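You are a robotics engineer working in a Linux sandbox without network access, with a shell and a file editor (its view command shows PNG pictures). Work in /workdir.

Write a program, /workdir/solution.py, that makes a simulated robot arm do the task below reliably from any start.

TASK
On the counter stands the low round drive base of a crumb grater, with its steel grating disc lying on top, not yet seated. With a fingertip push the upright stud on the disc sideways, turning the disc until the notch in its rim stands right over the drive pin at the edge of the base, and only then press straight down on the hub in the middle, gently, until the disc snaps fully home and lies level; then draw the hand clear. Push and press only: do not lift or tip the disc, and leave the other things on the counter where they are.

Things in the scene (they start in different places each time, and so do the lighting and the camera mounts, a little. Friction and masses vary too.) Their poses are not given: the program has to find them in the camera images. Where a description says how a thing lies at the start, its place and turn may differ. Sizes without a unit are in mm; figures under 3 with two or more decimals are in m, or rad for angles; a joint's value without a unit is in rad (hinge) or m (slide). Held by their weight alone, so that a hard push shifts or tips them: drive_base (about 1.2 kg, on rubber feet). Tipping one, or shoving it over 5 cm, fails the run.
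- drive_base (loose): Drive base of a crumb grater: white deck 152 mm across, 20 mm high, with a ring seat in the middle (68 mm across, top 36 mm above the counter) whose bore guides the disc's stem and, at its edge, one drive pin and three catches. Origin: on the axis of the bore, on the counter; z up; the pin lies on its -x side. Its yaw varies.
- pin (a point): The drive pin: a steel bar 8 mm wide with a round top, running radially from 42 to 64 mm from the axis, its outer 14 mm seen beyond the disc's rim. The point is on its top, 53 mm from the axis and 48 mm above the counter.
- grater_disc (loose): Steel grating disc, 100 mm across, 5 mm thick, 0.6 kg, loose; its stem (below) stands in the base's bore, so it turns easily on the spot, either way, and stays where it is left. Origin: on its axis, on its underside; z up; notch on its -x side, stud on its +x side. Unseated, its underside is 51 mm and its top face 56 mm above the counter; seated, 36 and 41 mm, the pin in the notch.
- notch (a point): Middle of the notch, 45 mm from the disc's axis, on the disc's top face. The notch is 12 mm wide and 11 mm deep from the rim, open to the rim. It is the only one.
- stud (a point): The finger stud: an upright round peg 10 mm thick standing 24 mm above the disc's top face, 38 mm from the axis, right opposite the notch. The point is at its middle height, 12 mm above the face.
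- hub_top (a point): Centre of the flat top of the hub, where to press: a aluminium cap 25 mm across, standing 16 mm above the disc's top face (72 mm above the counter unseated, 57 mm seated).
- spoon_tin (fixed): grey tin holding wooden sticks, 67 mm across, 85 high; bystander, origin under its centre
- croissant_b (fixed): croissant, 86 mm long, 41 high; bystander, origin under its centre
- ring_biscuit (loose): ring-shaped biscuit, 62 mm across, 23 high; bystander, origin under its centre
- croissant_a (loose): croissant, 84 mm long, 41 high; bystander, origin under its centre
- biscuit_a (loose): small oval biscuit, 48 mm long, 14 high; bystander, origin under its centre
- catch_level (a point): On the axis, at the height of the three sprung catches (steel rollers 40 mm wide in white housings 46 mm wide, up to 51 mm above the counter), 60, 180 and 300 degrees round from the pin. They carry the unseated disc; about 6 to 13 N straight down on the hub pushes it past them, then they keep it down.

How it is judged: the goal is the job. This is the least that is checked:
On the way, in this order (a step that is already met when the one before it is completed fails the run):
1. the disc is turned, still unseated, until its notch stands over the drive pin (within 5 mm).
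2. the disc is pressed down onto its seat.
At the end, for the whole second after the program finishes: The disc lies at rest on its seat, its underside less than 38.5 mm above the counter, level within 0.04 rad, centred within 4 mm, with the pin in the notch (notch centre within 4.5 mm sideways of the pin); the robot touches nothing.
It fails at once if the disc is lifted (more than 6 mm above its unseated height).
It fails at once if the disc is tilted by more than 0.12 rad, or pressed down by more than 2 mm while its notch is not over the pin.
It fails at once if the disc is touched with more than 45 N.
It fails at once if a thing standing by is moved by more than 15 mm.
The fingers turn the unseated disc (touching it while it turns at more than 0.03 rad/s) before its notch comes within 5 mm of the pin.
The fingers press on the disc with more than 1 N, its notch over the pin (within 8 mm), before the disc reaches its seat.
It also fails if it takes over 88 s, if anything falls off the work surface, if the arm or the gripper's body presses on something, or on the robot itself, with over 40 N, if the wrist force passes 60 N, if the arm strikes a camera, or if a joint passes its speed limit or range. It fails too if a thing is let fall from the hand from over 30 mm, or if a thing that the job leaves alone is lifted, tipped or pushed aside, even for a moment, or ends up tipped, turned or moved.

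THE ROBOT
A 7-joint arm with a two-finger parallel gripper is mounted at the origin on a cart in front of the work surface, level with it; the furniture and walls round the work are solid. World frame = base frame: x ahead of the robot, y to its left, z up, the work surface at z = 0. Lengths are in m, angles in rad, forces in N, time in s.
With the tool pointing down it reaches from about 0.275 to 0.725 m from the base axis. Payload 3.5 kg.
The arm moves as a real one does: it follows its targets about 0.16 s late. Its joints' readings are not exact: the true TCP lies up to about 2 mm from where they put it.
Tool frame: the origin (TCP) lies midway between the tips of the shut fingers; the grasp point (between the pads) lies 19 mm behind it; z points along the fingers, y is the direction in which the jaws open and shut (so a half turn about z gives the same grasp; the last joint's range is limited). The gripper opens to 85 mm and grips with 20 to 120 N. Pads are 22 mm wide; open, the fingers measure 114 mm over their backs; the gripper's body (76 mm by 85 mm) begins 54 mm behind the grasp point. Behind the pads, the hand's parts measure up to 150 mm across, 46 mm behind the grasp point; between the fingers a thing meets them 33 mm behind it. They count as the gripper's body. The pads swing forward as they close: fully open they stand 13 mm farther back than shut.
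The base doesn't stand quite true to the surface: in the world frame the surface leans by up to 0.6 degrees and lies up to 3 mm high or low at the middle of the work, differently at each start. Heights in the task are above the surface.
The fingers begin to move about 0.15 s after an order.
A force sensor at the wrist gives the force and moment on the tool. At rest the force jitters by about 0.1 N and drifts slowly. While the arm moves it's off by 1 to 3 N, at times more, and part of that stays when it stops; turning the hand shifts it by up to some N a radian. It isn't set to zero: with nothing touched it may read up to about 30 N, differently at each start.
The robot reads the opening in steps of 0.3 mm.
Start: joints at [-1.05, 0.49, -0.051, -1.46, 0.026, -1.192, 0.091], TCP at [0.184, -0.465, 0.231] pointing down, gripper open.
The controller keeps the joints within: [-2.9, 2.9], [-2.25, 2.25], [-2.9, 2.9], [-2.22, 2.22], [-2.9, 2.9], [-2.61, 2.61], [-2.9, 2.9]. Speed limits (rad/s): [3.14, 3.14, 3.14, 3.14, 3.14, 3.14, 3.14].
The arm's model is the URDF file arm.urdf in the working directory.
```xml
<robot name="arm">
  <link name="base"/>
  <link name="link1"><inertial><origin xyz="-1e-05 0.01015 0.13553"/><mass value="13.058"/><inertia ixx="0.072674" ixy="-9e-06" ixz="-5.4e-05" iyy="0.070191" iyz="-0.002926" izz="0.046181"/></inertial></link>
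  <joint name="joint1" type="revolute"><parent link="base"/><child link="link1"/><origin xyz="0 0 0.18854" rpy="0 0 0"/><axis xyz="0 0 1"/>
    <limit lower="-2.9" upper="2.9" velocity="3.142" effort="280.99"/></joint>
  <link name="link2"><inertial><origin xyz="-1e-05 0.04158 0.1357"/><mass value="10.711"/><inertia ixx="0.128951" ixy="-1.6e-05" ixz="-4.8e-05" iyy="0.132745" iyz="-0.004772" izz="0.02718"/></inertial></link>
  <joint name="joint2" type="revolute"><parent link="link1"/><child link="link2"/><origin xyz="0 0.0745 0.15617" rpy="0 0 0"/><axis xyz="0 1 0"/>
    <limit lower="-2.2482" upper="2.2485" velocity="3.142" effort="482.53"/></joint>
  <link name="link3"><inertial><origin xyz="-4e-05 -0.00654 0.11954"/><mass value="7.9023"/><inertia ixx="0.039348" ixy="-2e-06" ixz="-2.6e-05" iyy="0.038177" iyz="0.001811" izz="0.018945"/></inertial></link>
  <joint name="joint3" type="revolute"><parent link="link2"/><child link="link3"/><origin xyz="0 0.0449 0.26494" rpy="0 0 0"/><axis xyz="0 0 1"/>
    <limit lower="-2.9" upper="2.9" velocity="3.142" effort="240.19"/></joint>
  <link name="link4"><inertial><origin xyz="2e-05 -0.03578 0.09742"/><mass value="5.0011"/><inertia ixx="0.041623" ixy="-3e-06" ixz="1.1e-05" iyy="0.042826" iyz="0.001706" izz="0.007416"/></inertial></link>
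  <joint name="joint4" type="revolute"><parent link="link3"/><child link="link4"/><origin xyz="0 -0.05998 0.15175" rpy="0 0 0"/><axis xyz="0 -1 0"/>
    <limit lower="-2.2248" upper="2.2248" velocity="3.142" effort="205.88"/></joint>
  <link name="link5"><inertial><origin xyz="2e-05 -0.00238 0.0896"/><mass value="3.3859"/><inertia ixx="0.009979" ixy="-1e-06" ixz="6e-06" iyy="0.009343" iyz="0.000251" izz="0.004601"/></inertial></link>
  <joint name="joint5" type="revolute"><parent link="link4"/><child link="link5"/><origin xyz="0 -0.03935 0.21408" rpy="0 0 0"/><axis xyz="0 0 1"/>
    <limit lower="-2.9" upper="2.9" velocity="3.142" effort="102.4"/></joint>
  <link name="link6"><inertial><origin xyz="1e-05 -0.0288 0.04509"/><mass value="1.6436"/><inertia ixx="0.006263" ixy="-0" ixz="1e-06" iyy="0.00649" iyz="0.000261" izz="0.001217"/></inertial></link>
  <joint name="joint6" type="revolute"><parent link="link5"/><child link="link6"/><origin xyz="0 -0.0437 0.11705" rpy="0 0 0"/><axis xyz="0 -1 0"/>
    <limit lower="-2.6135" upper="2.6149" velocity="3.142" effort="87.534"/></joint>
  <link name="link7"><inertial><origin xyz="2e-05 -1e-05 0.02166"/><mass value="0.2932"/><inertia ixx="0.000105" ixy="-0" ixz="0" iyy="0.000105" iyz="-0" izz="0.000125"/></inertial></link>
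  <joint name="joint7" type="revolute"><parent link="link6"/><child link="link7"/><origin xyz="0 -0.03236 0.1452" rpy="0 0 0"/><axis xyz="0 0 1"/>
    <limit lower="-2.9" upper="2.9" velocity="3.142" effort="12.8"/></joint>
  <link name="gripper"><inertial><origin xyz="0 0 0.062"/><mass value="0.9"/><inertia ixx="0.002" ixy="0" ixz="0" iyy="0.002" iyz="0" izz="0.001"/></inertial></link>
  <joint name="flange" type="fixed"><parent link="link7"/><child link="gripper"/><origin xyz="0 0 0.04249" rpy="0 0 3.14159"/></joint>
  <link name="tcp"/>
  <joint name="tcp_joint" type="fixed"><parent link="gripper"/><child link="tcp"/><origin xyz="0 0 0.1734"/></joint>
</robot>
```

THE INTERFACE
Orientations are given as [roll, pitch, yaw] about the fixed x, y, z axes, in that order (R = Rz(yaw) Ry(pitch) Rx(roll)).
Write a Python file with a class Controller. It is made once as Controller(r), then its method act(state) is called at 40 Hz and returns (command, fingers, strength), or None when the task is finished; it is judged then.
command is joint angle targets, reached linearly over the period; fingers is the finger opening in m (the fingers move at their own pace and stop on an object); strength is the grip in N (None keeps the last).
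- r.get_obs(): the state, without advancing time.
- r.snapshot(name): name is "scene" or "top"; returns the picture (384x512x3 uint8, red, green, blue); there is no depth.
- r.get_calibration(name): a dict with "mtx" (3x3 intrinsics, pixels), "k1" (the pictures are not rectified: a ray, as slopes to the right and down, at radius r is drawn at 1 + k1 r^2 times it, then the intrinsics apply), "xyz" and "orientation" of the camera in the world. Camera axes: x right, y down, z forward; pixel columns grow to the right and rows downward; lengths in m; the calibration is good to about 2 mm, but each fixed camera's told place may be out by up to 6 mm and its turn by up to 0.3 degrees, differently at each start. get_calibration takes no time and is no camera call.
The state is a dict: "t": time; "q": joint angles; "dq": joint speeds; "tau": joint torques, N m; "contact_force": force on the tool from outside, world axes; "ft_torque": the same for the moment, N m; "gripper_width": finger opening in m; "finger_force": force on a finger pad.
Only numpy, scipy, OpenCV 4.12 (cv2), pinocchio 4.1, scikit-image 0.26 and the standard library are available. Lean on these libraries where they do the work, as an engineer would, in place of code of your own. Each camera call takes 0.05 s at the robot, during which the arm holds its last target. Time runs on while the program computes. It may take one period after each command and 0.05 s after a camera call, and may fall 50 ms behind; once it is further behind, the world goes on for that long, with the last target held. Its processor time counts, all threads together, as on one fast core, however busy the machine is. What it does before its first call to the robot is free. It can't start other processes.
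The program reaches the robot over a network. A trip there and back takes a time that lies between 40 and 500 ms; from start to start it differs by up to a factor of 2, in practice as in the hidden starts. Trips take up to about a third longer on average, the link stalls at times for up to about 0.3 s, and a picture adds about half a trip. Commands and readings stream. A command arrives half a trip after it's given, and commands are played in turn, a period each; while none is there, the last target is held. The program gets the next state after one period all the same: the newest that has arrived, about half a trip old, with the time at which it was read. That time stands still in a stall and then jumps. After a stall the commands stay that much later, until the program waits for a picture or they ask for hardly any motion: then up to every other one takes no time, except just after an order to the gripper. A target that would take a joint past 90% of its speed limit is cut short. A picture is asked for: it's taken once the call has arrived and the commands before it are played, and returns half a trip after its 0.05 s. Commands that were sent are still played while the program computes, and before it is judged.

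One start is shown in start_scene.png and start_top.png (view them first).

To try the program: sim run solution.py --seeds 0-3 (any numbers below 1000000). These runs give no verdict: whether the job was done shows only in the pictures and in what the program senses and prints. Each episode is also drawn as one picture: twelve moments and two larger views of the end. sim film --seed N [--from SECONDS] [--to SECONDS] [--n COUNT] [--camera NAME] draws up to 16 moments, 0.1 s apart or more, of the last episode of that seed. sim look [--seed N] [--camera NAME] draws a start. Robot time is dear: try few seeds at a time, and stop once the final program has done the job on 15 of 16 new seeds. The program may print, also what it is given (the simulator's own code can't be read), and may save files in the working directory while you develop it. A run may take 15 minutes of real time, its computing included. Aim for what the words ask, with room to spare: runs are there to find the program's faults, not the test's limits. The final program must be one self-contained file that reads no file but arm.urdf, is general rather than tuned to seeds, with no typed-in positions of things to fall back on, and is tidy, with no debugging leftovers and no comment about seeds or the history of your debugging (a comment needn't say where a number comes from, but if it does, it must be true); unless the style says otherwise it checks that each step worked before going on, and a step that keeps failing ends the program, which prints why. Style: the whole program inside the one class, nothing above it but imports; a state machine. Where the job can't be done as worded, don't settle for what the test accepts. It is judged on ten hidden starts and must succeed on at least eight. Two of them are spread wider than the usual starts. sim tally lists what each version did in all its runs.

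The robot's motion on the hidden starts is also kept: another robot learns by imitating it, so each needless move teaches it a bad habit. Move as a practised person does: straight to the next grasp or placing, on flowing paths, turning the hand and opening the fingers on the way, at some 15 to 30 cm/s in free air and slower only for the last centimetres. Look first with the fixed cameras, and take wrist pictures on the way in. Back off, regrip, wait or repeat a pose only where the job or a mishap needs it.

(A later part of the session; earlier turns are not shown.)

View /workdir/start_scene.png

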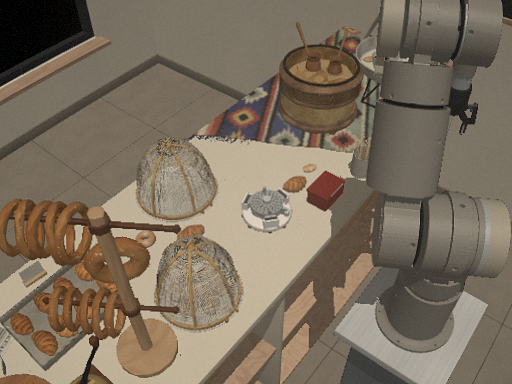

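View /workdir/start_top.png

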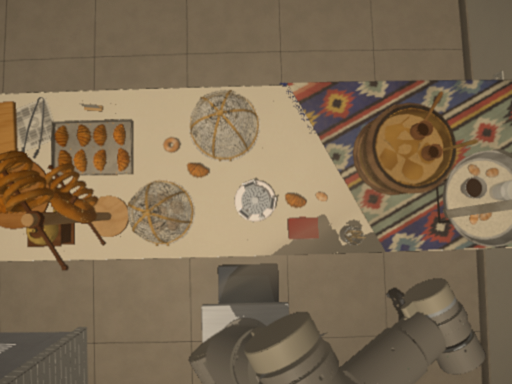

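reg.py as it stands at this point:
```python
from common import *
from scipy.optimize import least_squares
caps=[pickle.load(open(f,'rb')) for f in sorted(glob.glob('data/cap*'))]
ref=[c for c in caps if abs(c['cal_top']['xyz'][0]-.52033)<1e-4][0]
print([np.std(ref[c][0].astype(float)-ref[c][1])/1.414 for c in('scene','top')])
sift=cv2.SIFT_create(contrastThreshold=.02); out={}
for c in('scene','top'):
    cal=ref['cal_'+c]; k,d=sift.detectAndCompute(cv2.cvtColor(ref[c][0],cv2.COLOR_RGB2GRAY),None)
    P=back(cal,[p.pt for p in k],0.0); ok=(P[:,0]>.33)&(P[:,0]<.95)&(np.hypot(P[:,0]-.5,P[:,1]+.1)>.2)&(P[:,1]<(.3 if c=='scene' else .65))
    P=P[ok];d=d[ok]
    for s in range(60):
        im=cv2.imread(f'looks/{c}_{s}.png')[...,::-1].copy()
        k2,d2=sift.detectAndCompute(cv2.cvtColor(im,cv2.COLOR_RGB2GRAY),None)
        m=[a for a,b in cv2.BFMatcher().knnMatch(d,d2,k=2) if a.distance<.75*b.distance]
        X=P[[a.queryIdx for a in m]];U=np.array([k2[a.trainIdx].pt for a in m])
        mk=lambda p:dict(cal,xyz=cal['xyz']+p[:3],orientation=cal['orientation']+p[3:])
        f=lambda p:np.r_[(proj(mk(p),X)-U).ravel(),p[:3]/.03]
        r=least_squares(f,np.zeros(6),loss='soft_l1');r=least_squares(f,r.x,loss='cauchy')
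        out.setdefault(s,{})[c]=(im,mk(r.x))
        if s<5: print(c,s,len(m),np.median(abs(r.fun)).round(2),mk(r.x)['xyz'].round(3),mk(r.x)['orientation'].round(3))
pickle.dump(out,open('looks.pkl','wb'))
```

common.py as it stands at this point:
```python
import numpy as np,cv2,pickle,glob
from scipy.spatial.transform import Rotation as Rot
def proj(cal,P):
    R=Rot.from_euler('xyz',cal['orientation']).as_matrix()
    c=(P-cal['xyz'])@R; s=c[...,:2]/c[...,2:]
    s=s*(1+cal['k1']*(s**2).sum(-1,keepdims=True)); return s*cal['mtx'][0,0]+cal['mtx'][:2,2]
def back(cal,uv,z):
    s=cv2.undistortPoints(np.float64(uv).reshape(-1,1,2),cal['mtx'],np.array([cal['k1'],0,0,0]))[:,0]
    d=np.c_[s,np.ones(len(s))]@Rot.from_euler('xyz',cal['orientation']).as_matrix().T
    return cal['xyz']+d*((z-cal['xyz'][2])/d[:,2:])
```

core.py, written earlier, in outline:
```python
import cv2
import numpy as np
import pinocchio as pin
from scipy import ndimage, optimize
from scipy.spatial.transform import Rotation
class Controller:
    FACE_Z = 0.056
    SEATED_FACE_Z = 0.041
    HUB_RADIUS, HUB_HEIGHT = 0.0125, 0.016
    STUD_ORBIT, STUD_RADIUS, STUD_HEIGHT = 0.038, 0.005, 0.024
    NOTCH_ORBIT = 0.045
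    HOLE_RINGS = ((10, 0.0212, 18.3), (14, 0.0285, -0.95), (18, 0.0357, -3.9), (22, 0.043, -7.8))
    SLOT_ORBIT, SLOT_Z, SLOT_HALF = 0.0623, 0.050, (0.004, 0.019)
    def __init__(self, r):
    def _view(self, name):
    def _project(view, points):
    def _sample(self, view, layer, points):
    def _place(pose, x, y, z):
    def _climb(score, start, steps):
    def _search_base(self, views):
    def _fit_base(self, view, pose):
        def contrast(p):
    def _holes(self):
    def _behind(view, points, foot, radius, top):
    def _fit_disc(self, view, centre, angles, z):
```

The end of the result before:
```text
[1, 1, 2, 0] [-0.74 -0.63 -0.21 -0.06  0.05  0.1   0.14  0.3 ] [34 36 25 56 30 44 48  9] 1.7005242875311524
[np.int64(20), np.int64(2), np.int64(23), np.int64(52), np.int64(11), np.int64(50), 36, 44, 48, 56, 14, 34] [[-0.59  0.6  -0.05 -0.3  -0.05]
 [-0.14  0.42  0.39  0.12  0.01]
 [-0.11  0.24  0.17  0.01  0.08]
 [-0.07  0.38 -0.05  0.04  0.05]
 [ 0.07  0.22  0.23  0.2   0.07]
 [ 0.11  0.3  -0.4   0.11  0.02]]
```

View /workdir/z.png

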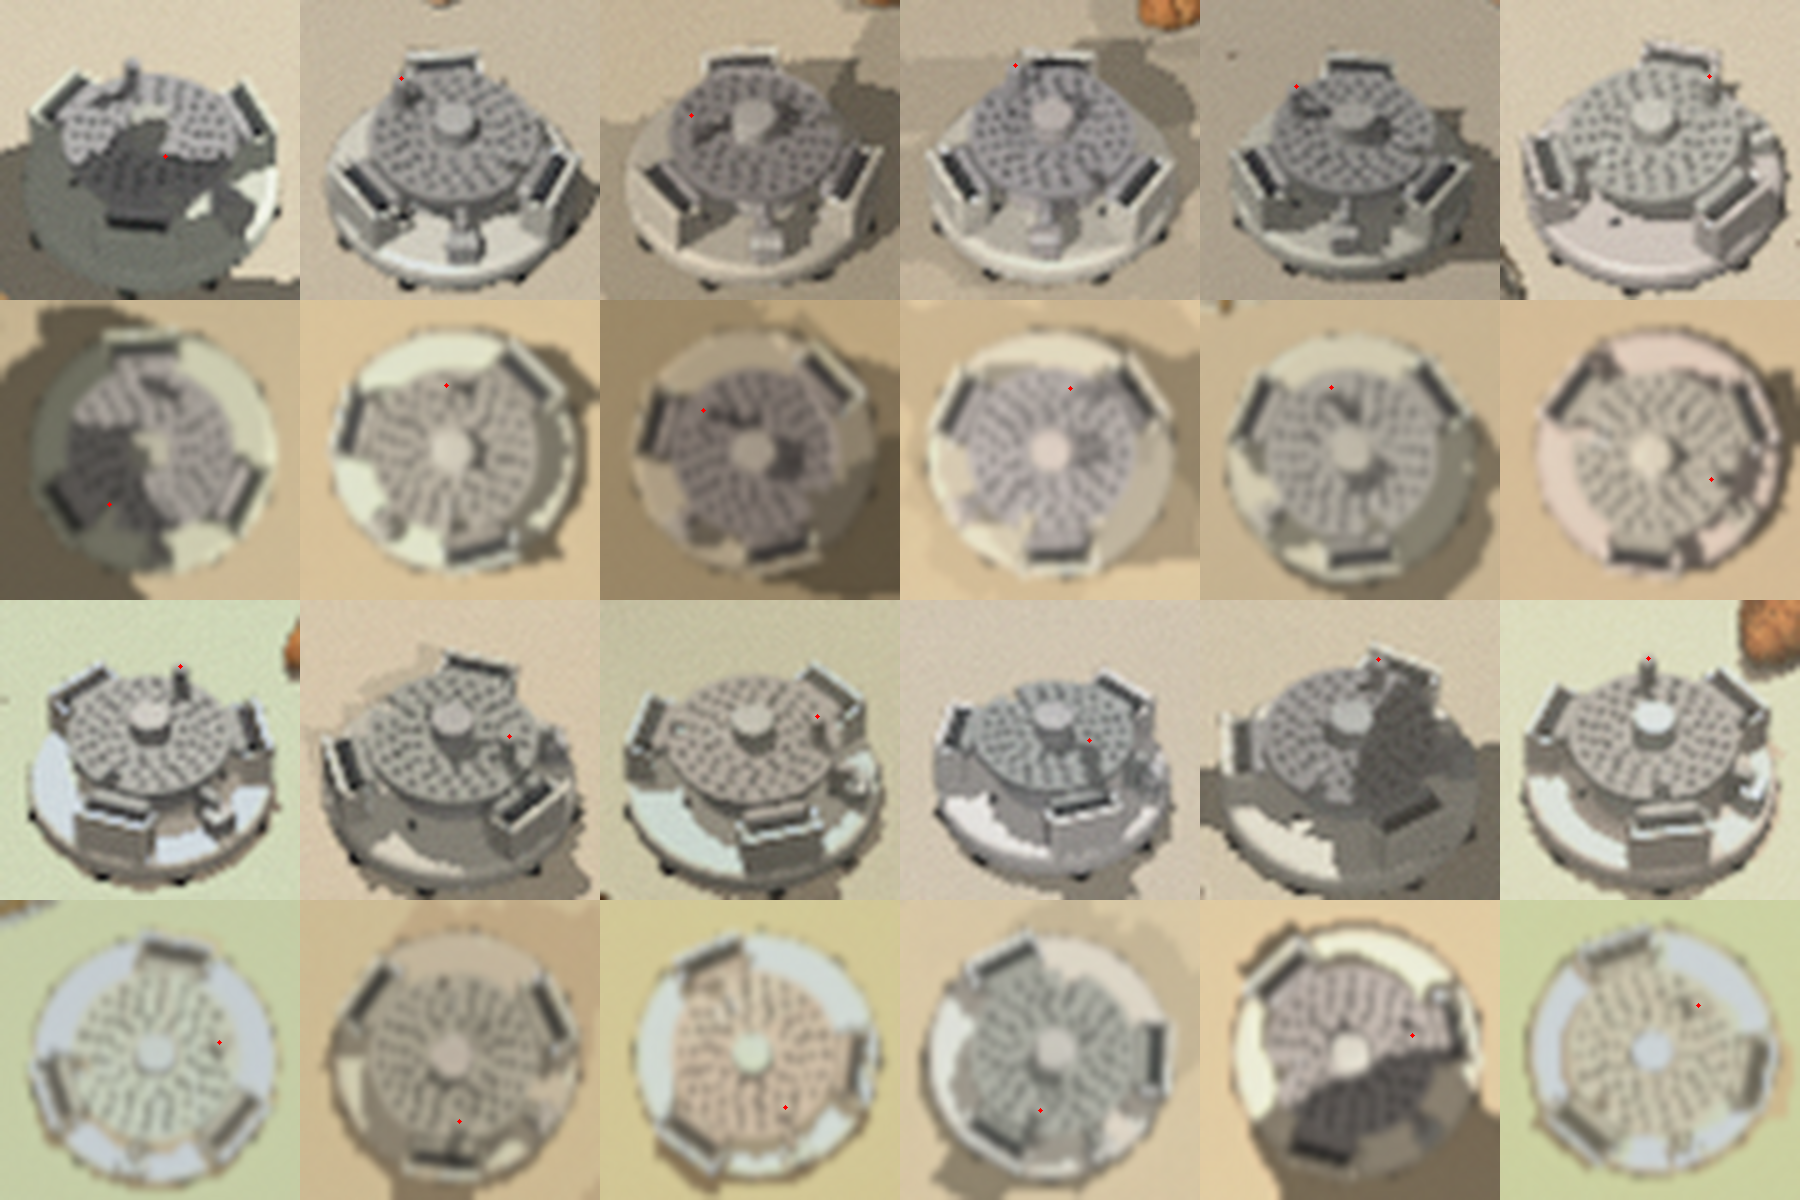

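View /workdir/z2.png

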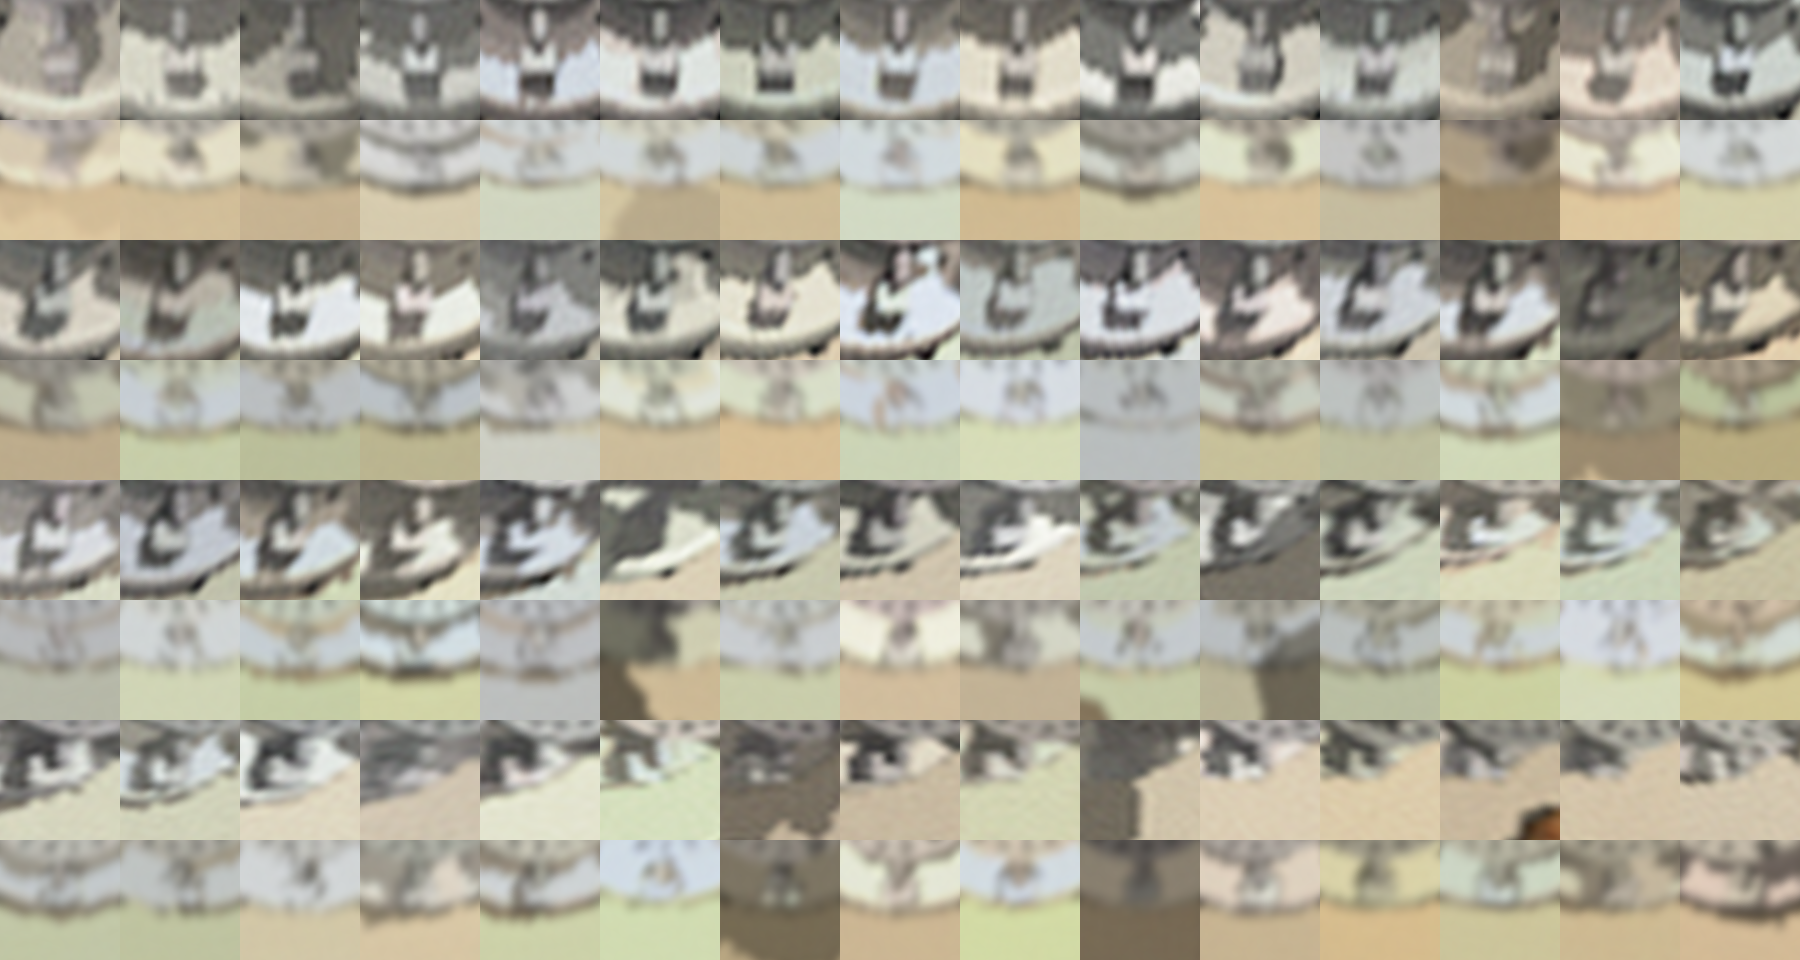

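```bash
cd /workdir; for s in $(seq 60 159); do for c in scene top; do f=$(sim look --seed $s --camera $c | awk '{print $2}'); mv $f looks/${c}_$s.png; done; done; ls looks | wc -l
sed -i 's/range(60)/range(160)/' reg.py; python3 reg.py >/dev/null
cat > t3.py <<'E'
from common import *
import core
L=pickle.load(open('looks.pkl','rb'))
class R:
    def snapshot(s,n):return L[s.s][n][0]
    def get_calibration(s,n):return L[s.s][n][1]
r=R();C=core.Controller(r);D={};C.EDGE=.0025
np.set_printoptions(precision=2,suppress=True,linewidth=170)
w=lambda a,p:(a+p/2)%p-p/2
for s in L:
    r.s=s;V=[C._view(n) for n in('scene','top')];P,sc=C._search_base(V)
    B=[C._fit_base(v,p) for v,p in zip(V,P)];Dd=[C._fit_disc(v,b[0][:2],np.radians(np.arange(0,180,2)),.056) for v,b in zip(V,B)]
    Dd[1][0][2]=Dd[0][0][2]+w(Dd[1][0][2]-Dd[0][0][2],np.pi)
    D[s]=(V,P,B,Dd,sc)
A=np.array([np.r_[sc,B[0][1],B[1][1],d[0][1],d[1][1],np.degrees(B[0][0][2]-B[1][0][2]),np.degrees(d[0][0][2]-d[1][0][2]),(d[0][0]-B[0][0])[:2]*1e3,(d[1][0]-B[1][0])[:2]*1e3,w(B[0][0][2],2.0944)] for V,P,B,d,sc in D.values()])
for f in(np.mean,np.std,np.min,np.max):print(f(A,0))
def tile(v,b,d,h,f):
    u=C._project(v,np.r_[b[:2],.04]).round().astype(int)-h
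    im=cv2.resize(v['rgb'][u[1]:u[1]+2*h,u[0]:u[0]+2*h,::-1],None,fx=f,fy=f,interpolation=cv2.INTER_LANCZOS4).clip(0,255).astype('u1')
    cv2.circle(im,tuple(((C._project(v,C._place(d,.038,0,.08))-u+.5)*f).astype(int).tolist()),2,(0,0,255),-1)
    return im
def show(hard):
    T=[[tile(D[s][0][c],D[s][2][c][0],D[s][3][c][0],*((30,5),(25,6))[c]) for s in hard] for c in(0,1)]
    cv2.imwrite('z.png',np.vstack([np.hstack(T[c][i:i+6]) for i in(0,6) for c in(0,1)]))
E
cat > t4.py <<'E'
from t3 import *
from scipy.optimize import minimize
def studf(V,d,fl):
    e=[];v=V[0];p=d[0][0]+[0,0,fl];az=np.arctan2(*(v['xyz'][:2]-p[:2])[::-1]);c=C._place(p,.038,0,.056)
    pts=C._place((c[0],c[1],az),.004,np.array([-.002,0,.002])[:,None],np.linspace(.057,.075,8))
    e.append(-C._sample(v,'even',pts).mean());e.append(-C._sample(v,'detail',pts).mean()*5)
    x,y=C._holes()
    for v,dd in zip(V,d):
        p=dd[0]+[0,0,fl];P=C._place(p,x,y,.056);hid=C._behind(v,P[0],C._place(p,.038,0,.056),.005,.024)
        h,l,r_=C._sample(v,'even',P[:,hid]);e.append(-(np.minimum(l,r_)-h).mean())
    return e
F=np.array([np.subtract(studf(V,d,0),studf(V,d,np.pi)) for V,P,B,d,sc in D.values()])
lab=np.sign(F@[1,1,.5,.5]);F*=lab[:,None]
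for s in D:
    for d in D[s][3]:d[0][2]+=np.pi*(lab[s]<0)
print(F.mean(0),F.std(0),F.min(0),np.linalg.solve(np.cov(F.T),F.mean(0)))
for wt in([1,0,.5,.5],[0,1,.5,.5],[1,0,1,1]):
    m=F@wt;print(wt,m.mean(),m.std(),np.sort(m)[:6],np.argsort(m)[:6])
hard=list(np.argsort(F@[1,0,.5,.5])[:6])
# block geometry
def pinf(V,B,k,z=.033,r0=.062,r1=.074,hw=.009):
    e=[]
    v=V[0];p=B[0][0].copy();p[2]=w(p[2],2*np.pi/3)+k*2*np.pi/3+np.pi
    az=np.arctan2(*(v['xyz'][:2]-p[:2])[::-1])-p[2];sd=np.sign(np.sin(az));a,b=abs(np.sin(az)),max(np.cos(az),0)
    S=lambda x,y,z:C._sample(v,'even',C._place(p,x,y,z)).mean()
    rr=np.linspace(.053,.060,4);bx=np.linspace(r0+.002,r1-.002,3);by=np.linspace(-hw+.002,hw-.002,4)[:,None];zz=np.array([[z-.004],[z-.008]])
    e.append(S(rr,0,.048)-S(rr,sd*.004,.039)); e.append(S(bx,by,z)-(a*S(bx,sd*hw,zz)+b*S(r1,by[:,0],zz))/(a+b))
    v=V[1];p=B[1][0].copy();p[2]=w(p[2],2*np.pi/3)+k*2*np.pi/3+np.pi
    rr=np.linspace(.054,.062,5);an=np.linspace(-.014,.014,15)[:,None]/rr
    g=C._sample(v,'even',C._place(p,rr*np.cos(an),rr*np.sin(an),.04)).mean(1)
    e.append(min(g[:3].mean(),g[-3:].mean())-g[4:-4].mean());e.append(np.abs(np.diff(g[2:-2])).sum()-abs(g[2]-g[-3]))
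    e.append(np.abs(np.diff(g[2:-2],2)).sum())
    rr=np.linspace(.065,.070,3);an=np.linspace(-.014,.014,15)[:,None]/rr
    g=C._sample(v,'even',C._place(p,rr*np.cos(an),rr*np.sin(an),z)).mean(1)
    e.append(g[6:9].mean()-(g[2:4].mean()+g[-4:-2].mean())/2)
    return e
best=max((np.mean([pinf(V,B,0,z,r1-.012,r1,hw)[1] for V,P,B,d,sc in list(D.values())[:50]]),z,r1,hw) for z in(.03,.032,.034,.036) for r1 in(.069,.071,.073,.075) for hw in(.008,.009,.01));print(best)
PN=np.array([[pinf(V,B,k,best[1],best[2]-.012,best[2],best[3]) for k in range(3)] for V,P,B,d,sc in D.values()])
print(PN.mean(0),PN.std(0),sep='\n');X=(PN[:,:1]-PN[:,1:]).reshape(-1,6)
wl=minimize(lambda x:np.logaddexp(0,-X@x).sum()+.3*x@x,np.zeros(6)).x
for wt in(wl,[1,1,0,0,0,0],[1,1,1,0,0,1],[1,1,1,1,0,1],[1,1,0,1,0,0]):
    x=PN@wt;m=x[:,0]-x[:,1:].max(1);print(wt,np.sort(m)[:8],np.argsort(m)[:8],m.mean())
show(hard+list(np.argsort(m)[:6]))
E
python3 t4.py
```

View /workdir/z.png

```text
320
[ 0.5   0.71  0.43  2.18  2.05 -0.07 -0.04  0.28 -0.21 -0.09 -0.12 -0.04]
[0.05 0.11 0.06 0.25 0.21 0.39 0.2  0.43 0.52 0.47 0.58 0.58]
[ 0.38  0.44  0.25  1.52  1.44 -1.18 -0.58 -0.89 -1.81 -1.37 -1.42 -0.99]
[0.62 0.94 0.57 2.69 2.42 0.95 0.48 1.41 1.12 1.27 1.23 0.98]
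[1.15 1.33 2.08 2.06] [0.47 0.6  0.94 1.33] [-1.22 -0.63 -0.94 -1.11] [6.31 0.56 3.05 0.87]
[1, 0, 0.5, 0.5] 3.2193483934272082 0.9221254370467019 [0.94 1.05 1.26 1.34 1.35 1.54] [ 53  23  52  55 156 107]
[0, 1, 0.5, 0.5] 3.3982472815783695 1.0070337196888193 [1.04 1.06 1.25 1.36 1.57 1.64] [52 23 53 55 70 79]
[1, 0, 1, 1] 5.2899348473642025 1.7410172697083006 [0.65 1.1  1.57 1.61 1.71 2.06] [ 53  55 107  75  16  23]
(np.float64(1.8473060615217916), 0.034, 0.069, 0.008)
[[ 1.9   1.79  0.91  2.94  2.63  0.37]
 [ 0.71 -0.06 -0.11  0.38  0.43 -0.01]
 [ 0.01 -0.02 -0.13  0.31  0.37  0.01]]
[[0.7  0.49 0.81 1.29 0.92 0.57]
 [0.9  0.6  0.26 0.55 0.45 0.17]
 [0.58 0.29 0.24 0.41 0.34 0.13]]
[ 0.89  1.53  0.83  0.55  1.01 -0.02] [1.83 2.59 3.   3.02 3.35 3.39 3.6  3.87] [112 135  42  68 106  45  23  97] 8.095891839073664
[1, 1, 0, 0, 0, 0] [-1.37 -1.2   0.14  0.23  0.25  0.29  0.31  0.48] [ 14  45  20 135  68 132  97 149] 2.8515908391617586
[1, 1, 1, 0, 0, 1] [-0.83 -0.8  -0.35  0.42  0.46  0.59  0.87  1.  ] [151  45 135  14  68  97  50  73] 4.222371439948846
[1, 1, 1, 1, 0, 1] [1.3  1.62 1.91 1.93 2.18 2.19 2.21 2.31] [112 135  68  97 106  42   2  45] 6.800317204114004
[1, 1, 0, 1, 0, 0] [-0.3   0.96  1.65  1.7   1.91  2.07  2.17  2.2 ] [112 106  97  68  45  42  23 135] 5.389783071125705
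```

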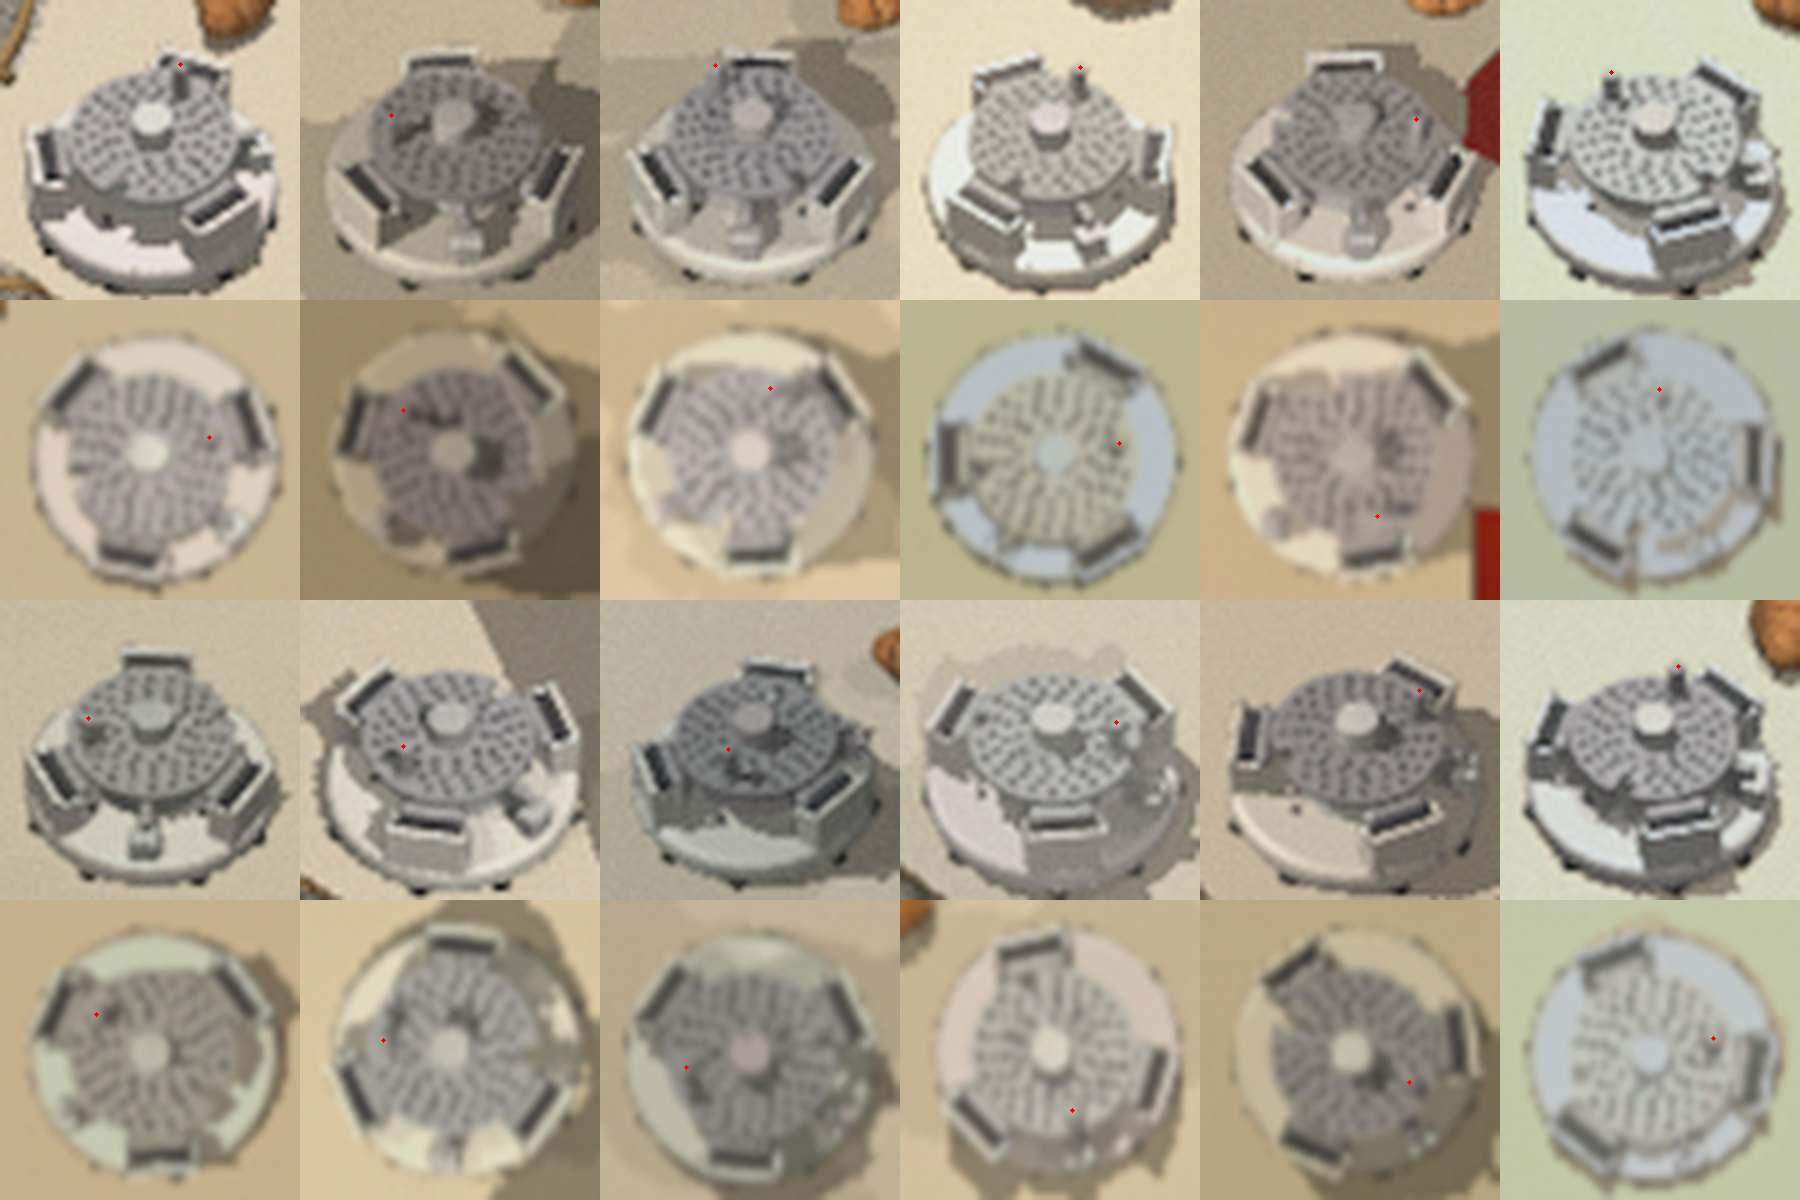

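```bash
cd /workdir; cat > sil.py <<'E'
import sys; sys.path.insert(0,'/workdir')
import pickle
E
cat core.py >> sil.py; cat >> sil.py <<'E'

    def _fk(self, q):
        pin.framesForwardKinematics(self.model, self.data, q)
        f = self.data.oMf[self.tcp]
        return np.r_[f.translation, np.arctan2(f.rotation[1, 0], f.rotation[0, 0])]

    def _ik(self, pose, q):
        R = pin.rpy.rpyToMatrix(np.pi, 0, pose[3])
        for _ in range(4):
            J = pin.computeFrameJacobian(self.model, self.data, q, self.tcp, pin.LOCAL_WORLD_ALIGNED)
            f = self.data.oMf[self.tcp]
            e = np.r_[pose[:3] - f.translation, pin.log3(R @ f.rotation.T)]
            free=[0,1,3,4,5,6]
            q=q.copy(); q[free]+=np.linalg.solve(J[:,free],e)
        return q
    g=None
    def act(s,st):
        s.st=st
        if s.g is None: s.g=s.run()
        return next(s.g,None)
    def go(s,p,T,hold=14):
        p0=s.p;n=int(T*40)
        for i in range(1,n+hold):
            u=min(i/n,1);s.p=p0+(p-p0)*u**3*(10-15*u+6*u*u);s.q=s._ik(s.p,s.q)
            s.log.append(np.r_[s.st['t'],s.p,s._fk(s.st['q']),s.st['contact_force'],s.q,s.st['q']])
            yield s.q,0.,40
    def run(s):
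        s.log=[];V=[s._view(n) for n in('scene','top')];P,sc=s._search_base(V);c=np.mean(P,0)
        s.q=s.st['q'];s.p=s._fk(s.q);print(s.p,P,s._ik(s.p,s.q)-s.q);y0=round(s.p[3]/np.pi)*np.pi;out=[]
        yield from s.go(np.r_[c[0],c[1]-.07,.23,y0-1.3],2.2,1)
        for k in range(6):
            yield from s.go(np.r_[c[0],c[1]-.07,.11,y0-1.0+k*np.pi/6],1 if k==0 else .6)
            out.append((s._view('scene'),s._fk(s.r.get_obs()['q'])));print(s.p,(out[-1][1]-s.p)*1e3,s.st['gripper_width'])
        pickle.dump((V,out,s._view('top'),np.array(s.log)),open('data/sil.pkl','wb'))
E
sim run sil.py --seeds 1
cat > v1.py <<'E'
from common import *
import core
C=core.Controller(None)
V,out,top,log=pickle.load(open('data/sil.pkl','rb'));T=[]
for v,p in out:
    az=np.arctan2(*(v['xyz'][:2]-p[:2])[::-1])
    im=C._sample(v,'rgb',C._place((p[0],p[1],az),0,np.arange(-300,300)*.00025,p[2]+np.arange(520,-160,-1)[:,None]*.00025))
    im=(255*(im.clip(0,255)/255)**.6).astype('u1')[...,::-1].copy();im[::40,20::40]=(0,0,255);im[1::40,20::40]=(0,0,255);im[::40,21::40]=(0,0,255);cv2.circle(im,(300,520),3,(0,255,0),-1);T.append(im)
cv2.imwrite('z.png',np.vstack([np.hstack(T[:3]),np.hstack(T[3:])]))
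cv2.imwrite('z2.png',np.hstack([out[-1][0]['rgb'],top['rgb']])[...,::-1])
E
python3 v1.py
```

View /workdir/z.png

View /workdir/z2.png

```text
seed 1: ran (11.62 s, 0.12 s of it while the program computed)
  peaks (forces smoothed over 0.04 s; joint_speed as a share of its limit): {'wrist_N': 1.08, 'joint_speed': 0.45}
  printed:
    [ 0.1846091  -0.46470686  0.23100487 -1.19388704] [array([ 0.555     , -0.01      ,  0.83775804]), array([ 0.552     , -0.007     ,  0.83775804])] [ 0.0012872  -0.00034159  0.         -0.00098271 -0.0018822   0.00090489
      0.00195994]
    [ 0.5535 -0.0785  0.11   -1.    ] [0.44602576 0.39571085 0.49075879 0.50426252] 0.0
    [ 0.5535     -0.0785      0.11       -0.47640122] [ 0.03788514  0.04605802  0.03896246 -0.30961786] 0.0
    [ 0.5535     -0.0785      0.11        0.04719755] [ 0.15273495  0.02814407  0.03171786 -0.27243255] 0.0
    [ 0.5535     -0.0785      0.11        0.57079633] [-0.00216341 -0.01102227  0.0151899  -0.80768499] 0.0
    [ 0.5535    -0.0785     0.11       1.0943951] [-0.22373402 -0.04679367 -0.20982506 -0.87537729] 0.0
    [ 0.5535     -0.0785      0.11        1.61799388] [-0.21744931 -0.00597855 -0.27856969 -0.8782919 ] 0.0
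seed 1 drawn, picture: /workdir/pics/film_5_1.png
1 run
[ WARN:0@0.740] global loadsave.cpp:1063 imwrite_ Unsupported depth image for selected encoder is fallbacked to CV_8U.
```

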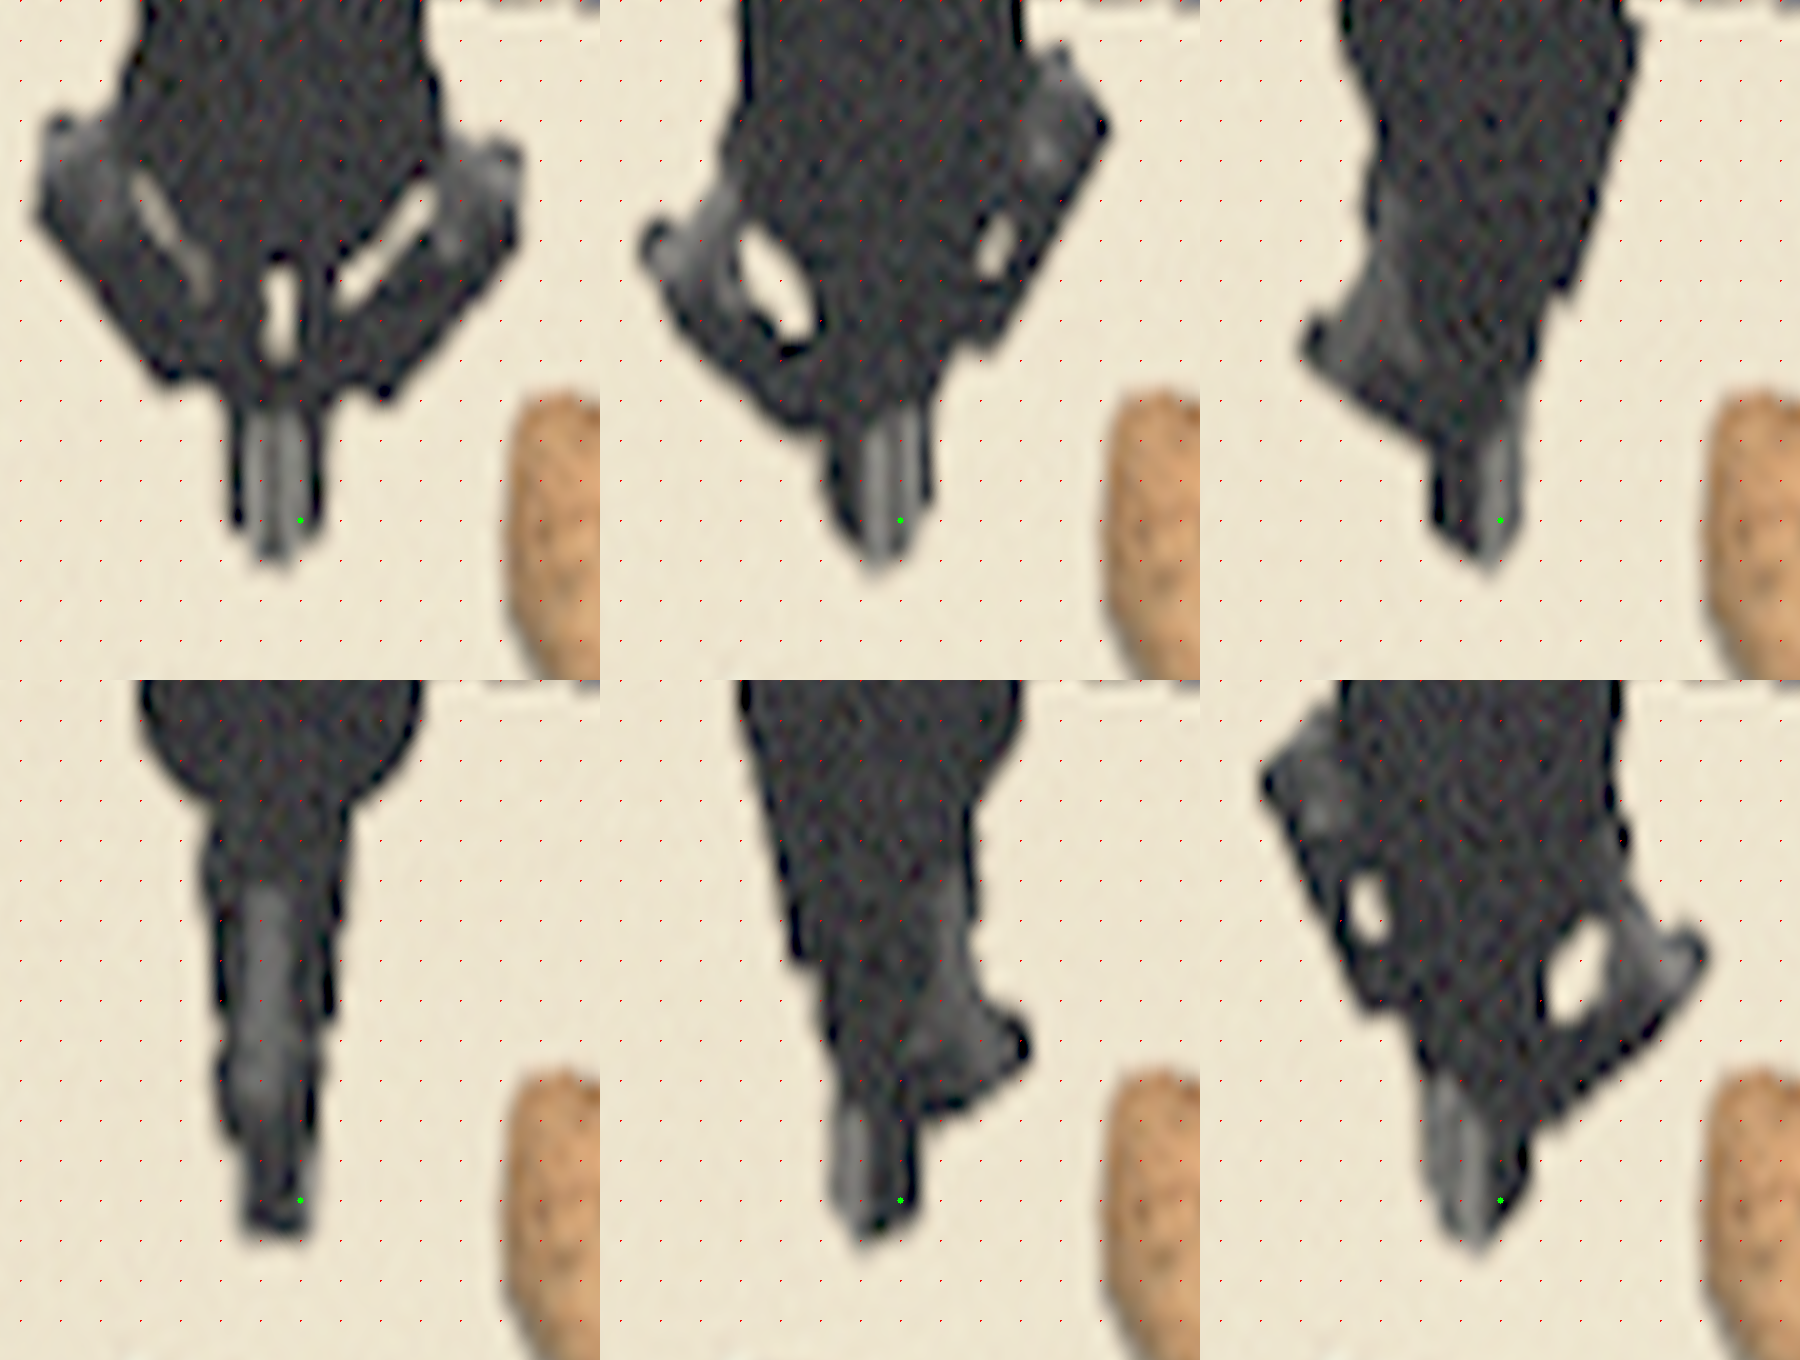

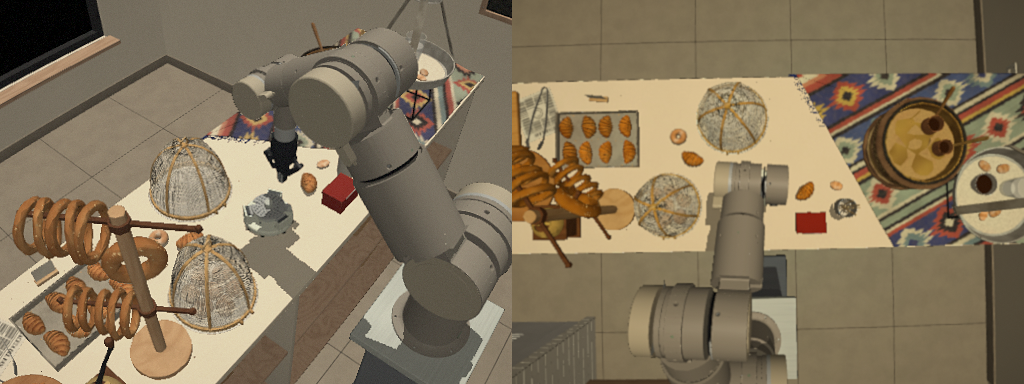

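```bash
cd /workdir; cat > v2.py <<'E'
from common import *
import core
from scipy.optimize import least_squares
np.set_printoptions(precision=1,suppress=True,linewidth=170)
C=core.Controller(None)
V,out,top,log=pickle.load(open('data/sil.pkl','rb'))
P0=np.array([[[0,10,0,7.5],[42,11,0,12]],[[40,13,8,31],[52,13,4,36]],[[42,10,22,33],[88,8,44,62]],[[88,8,40,62],[100,8,30,60]],[[48,17,3,14],[100,19,5,24]],[[88,15,0,30],[135,30,0,35]]],float)
def mask(v,p,P,off,f=8):
    o=C._project(v,p[:3]+[0,0,.04]).round().astype(int)-[32,20];m=np.zeros((44*f,64*f),'u1')
    for part in P*1e-3:
        for sg in(-1,1):
            c=np.array([(sx*hx,sg*y,h) for h,hx,a,b in part for sx in(-1,1) for y in(a,b)])
            uv=(C._project(v,C._place(p[[0,1,3]],c[:,0],c[:,1],p[2]+c[:,2]))+off-o+.5)*f-.5
            cv2.fillConvexPoly(m,cv2.convexHull((uv*16).round().astype('i4')),255,cv2.LINE_8,4)
    return o,cv2.GaussianBlur(cv2.resize(m.astype('f4')/255,(64,44),interpolation=cv2.INTER_AREA),(0,0),.5)
def res(x,show=False):
    R=[];T=[]
    for v,p in out:
        o,m=mask(v,p,x[2:].reshape(P0.shape),x[:2]/3);sl=np.s_[o[1]:o[1]+44,o[0]:o[0]+64]
        a=np.clip((.97-v['rgb'][sl].mean(2)/V[0]['rgb'][sl].mean(2))/.75,0,1);ok=V[0]['rgb'][sl].mean(2)>150;ok[38:]=0;ok[:,:7]=0
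        R.append(((a-m)*ok).ravel());T.append(np.vstack([a,m,.5+(a-m)*ok/2]))
    if show:cv2.imwrite('z.png',cv2.resize((np.hstack(T)*255).astype('u1'),None,fx=4,fy=4,interpolation=0))
    return np.r_[np.concatenate(R),(x[2:]-P0.ravel())*.15,x[2]*10,x[4]*10,x[8]*10]
x=np.r_[-7,0,P0.ravel()]
jac=lambda x:np.array([(res(x+e)-res(x-e)) for e in np.eye(len(x))*.5]).T
x=least_squares(res,x,jac,max_nfev=25).x;print(x[:2]/3,x[2:].reshape(-1,8));res(x,True)
for i in range(0,len(log),6):print(round(log[i,0],2),(log[i,5:8]-log[i,1:4])*1e3,log[i,9:12]-log[0,9:12])
# stick height
for s in(0,1,7):
  pass
E
python3 v2.py
python3 - <<'E'
import sys;sys.path.insert(0,'/workdir')
from common import *
import core
C=core.Controller(None)
V,out,top,log=pickle.load(open('/workdir/data/sil.pkl','rb'))
p=back(V[1],[[333,208]],.085)[0];print(p);v=V[0];az=np.arctan2(*(v['xyz'][:2]-p[:2])[::-1])
im=C._sample(v,'rgb',C._place((p[0],p[1],az),0,np.arange(-200,200)*.0005,np.arange(500,-100,-1)[:,None]*.0005)).clip(0,255).astype('u1')[...,::-1].copy();im[::100,::3]=(0,255,0);cv2.imwrite('/workdir/z2.png',im)
E
```

View /workdir/z.png

View /workdir/z2.png

```text
[-1.9  0.2] [[ -0.    8.7  -0.    9.1  39.1   7.2   0.   15. ]
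 [ 43.1  11.7   7.4  29.8  48.    9.9   3.9  33.9]
 [ 44.   10.9  18.8  30.8  84.8  13.1  44.5  61.1]
 [ 88.1   7.8  42.6  59.3  97.5   3.3  28.7  54.2]
 [ 48.6  13.2   2.2  12.7  97.5  18.    1.5  28.2]
 [ 85.7   2.9  -0.3  32.4 147.5  29.7  -0.1  35.7]]
0.0 [-0. -0.  0.] [0. 0. 0.]
0.6 [-1.6 -1.8  0.1] [-0.  -0.   0.1]
0.75 [-9.3 -9.9  0.2] [-0.3  0.1 -0.6]
0.9 [-23.7 -26.2   0.8] [-0.4 -0.3  0.2]
1.05 [-42.5 -44.8   0.2] [-1.1 -0.7  0.6]
1.2 [-61.  -64.3   0.4] [-0.6 -0.5 -0.5]
1.35 [-76.9 -81.4   0.7] [-0.7 -0.5  0.5]
1.5 [-87.9 -93.3   1. ] [-0.6 -0.5 -0.2]
1.65 [-92.7 -98.6   1.3] [-1.2  1.3 -0.4]
1.8 [-91.6 -96.6   1.6] [-1.4  1.   1.4]
1.95 [-83.2 -88.1   2.1] [ 1.2  0.9 -0.6]
2.1 [-69.3 -73.7   1.9] [ 0.   0.3 -0.1]
2.25 [-51.5 -54.4   1.5] [ 1.6  0.7 -0.6]
2.4 [-32.5 -33.7   0.9] [ 0.6 -0.3  1.1]
2.55 [-15.6 -15.5   0.4] [ 0.2  0.7 -0.5]
2.7 [-4.8 -4.   0.6] [ 0.2 -0.   0.4]
2.85 [-1.1 -0.8  9.5] [0.1 0.  0.1]
3.0 [-0.6 -0.4 32.5] [-1.2 -0.2  0.2]
3.15 [ 1.7 -0.4 56.4] [ 0.2 -0.   1.5]
3.3 [ 0.7 -0.1 63. ] [-0.1  0.5  0.1]
3.45 [ 0.5  0.  50.2] [0.  0.3 0.8]
3.6 [-0.4  0.1 24.7] [ 0.2  0.1 -1.7]
3.75 [-1.   0.2  5.5] [ 1.2  0.4 -0.8]
3.9 [-0.   0.2  0.8] [ 0.1  0.4 -0.1]
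4.28 [0.4 0.4 0.4] [0.4 0.5 0.1]
4.42 [0.1 0.  0.1] [0.2 0.1 0.1]
4.58 [0. 0. 0.] [0.9 0.3 0.6]
4.72 [0.1 0.  0.1] [0.9 0.5 0.6]
4.88 [0.  0.1 0.1] [1.1 1.2 0.4]
5.03 [0. 0. 0.] [0.8 1.1 0.2]
5.4 [0.  0.1 0. ] [0.8 1.4 0.2]
5.55 [0.  0.  0.1] [0.9 1.4 0.2]
5.7 [0. 0. 0.] [ 0.6  1.3 -0.2]
5.85 [0. 0. 0.] [ 0.8  1.8 -0.1]
6.0 [0. 0. 0.] [0.2 1.4 0.5]
6.15 [0.  0.  0.1] [0.9 2.6 0. ]
6.53 [0.2 0.  0. ] [ 0.7  2.6 -0. ]
6.68 [0.1 0.1 0. ] [0.6 2.5 0.1]
6.83 [ 0.1 -0.1  0.1] [ 0.6  2.6 -0.6]
6.98 [ 0.1 -0.1  0.1] [0.4 2.6 0. ]
7.13 [ 0.1 -0.   0.1] [0.1 4.  0.7]
7.28 [0.1 0.  0.1] [ 0.3  2.8 -0.2]
7.43 [ 0.1 -0.   0.1] [0.2 3.5 0.3]
7.82 [-0.1 -0.  -0. ] [0.1 3.5 0.4]
7.97 [-0.1 -0.  -0.1] [0.4 3.5 0.2]
8.12 [-0.1 -0.  -0.1] [0.1 3.9 0.2]
8.27 [-0.1 -0.  -0.1] [-0.7  3.8  0.1]
8.42 [-0.2 -0.  -0.1] [-0.6  3.9  0.6]
8.57 [-0.1 -0.  -0.1] [-0.9  4.  -0. ]
8.95 [-0.2 -0.  -0.3] [-0.9  4.   0.1]
9.1 [-0.2 -0.  -0.3] [-1.   3.8  0.1]
9.25 [-0.2 -0.  -0.3] [-0.6  4.1  0.4]
9.4 [-0.2 -0.  -0.3] [-1.8  4.2 -0.5]
9.55 [-0.2 -0.  -0.3] [-1.6  4.4  0.3]
9.7 [-0.3 -0.  -0.3] [-1.8  3.8  0.3]
[ 0.47205061 -0.32230551  0.085     ]
```

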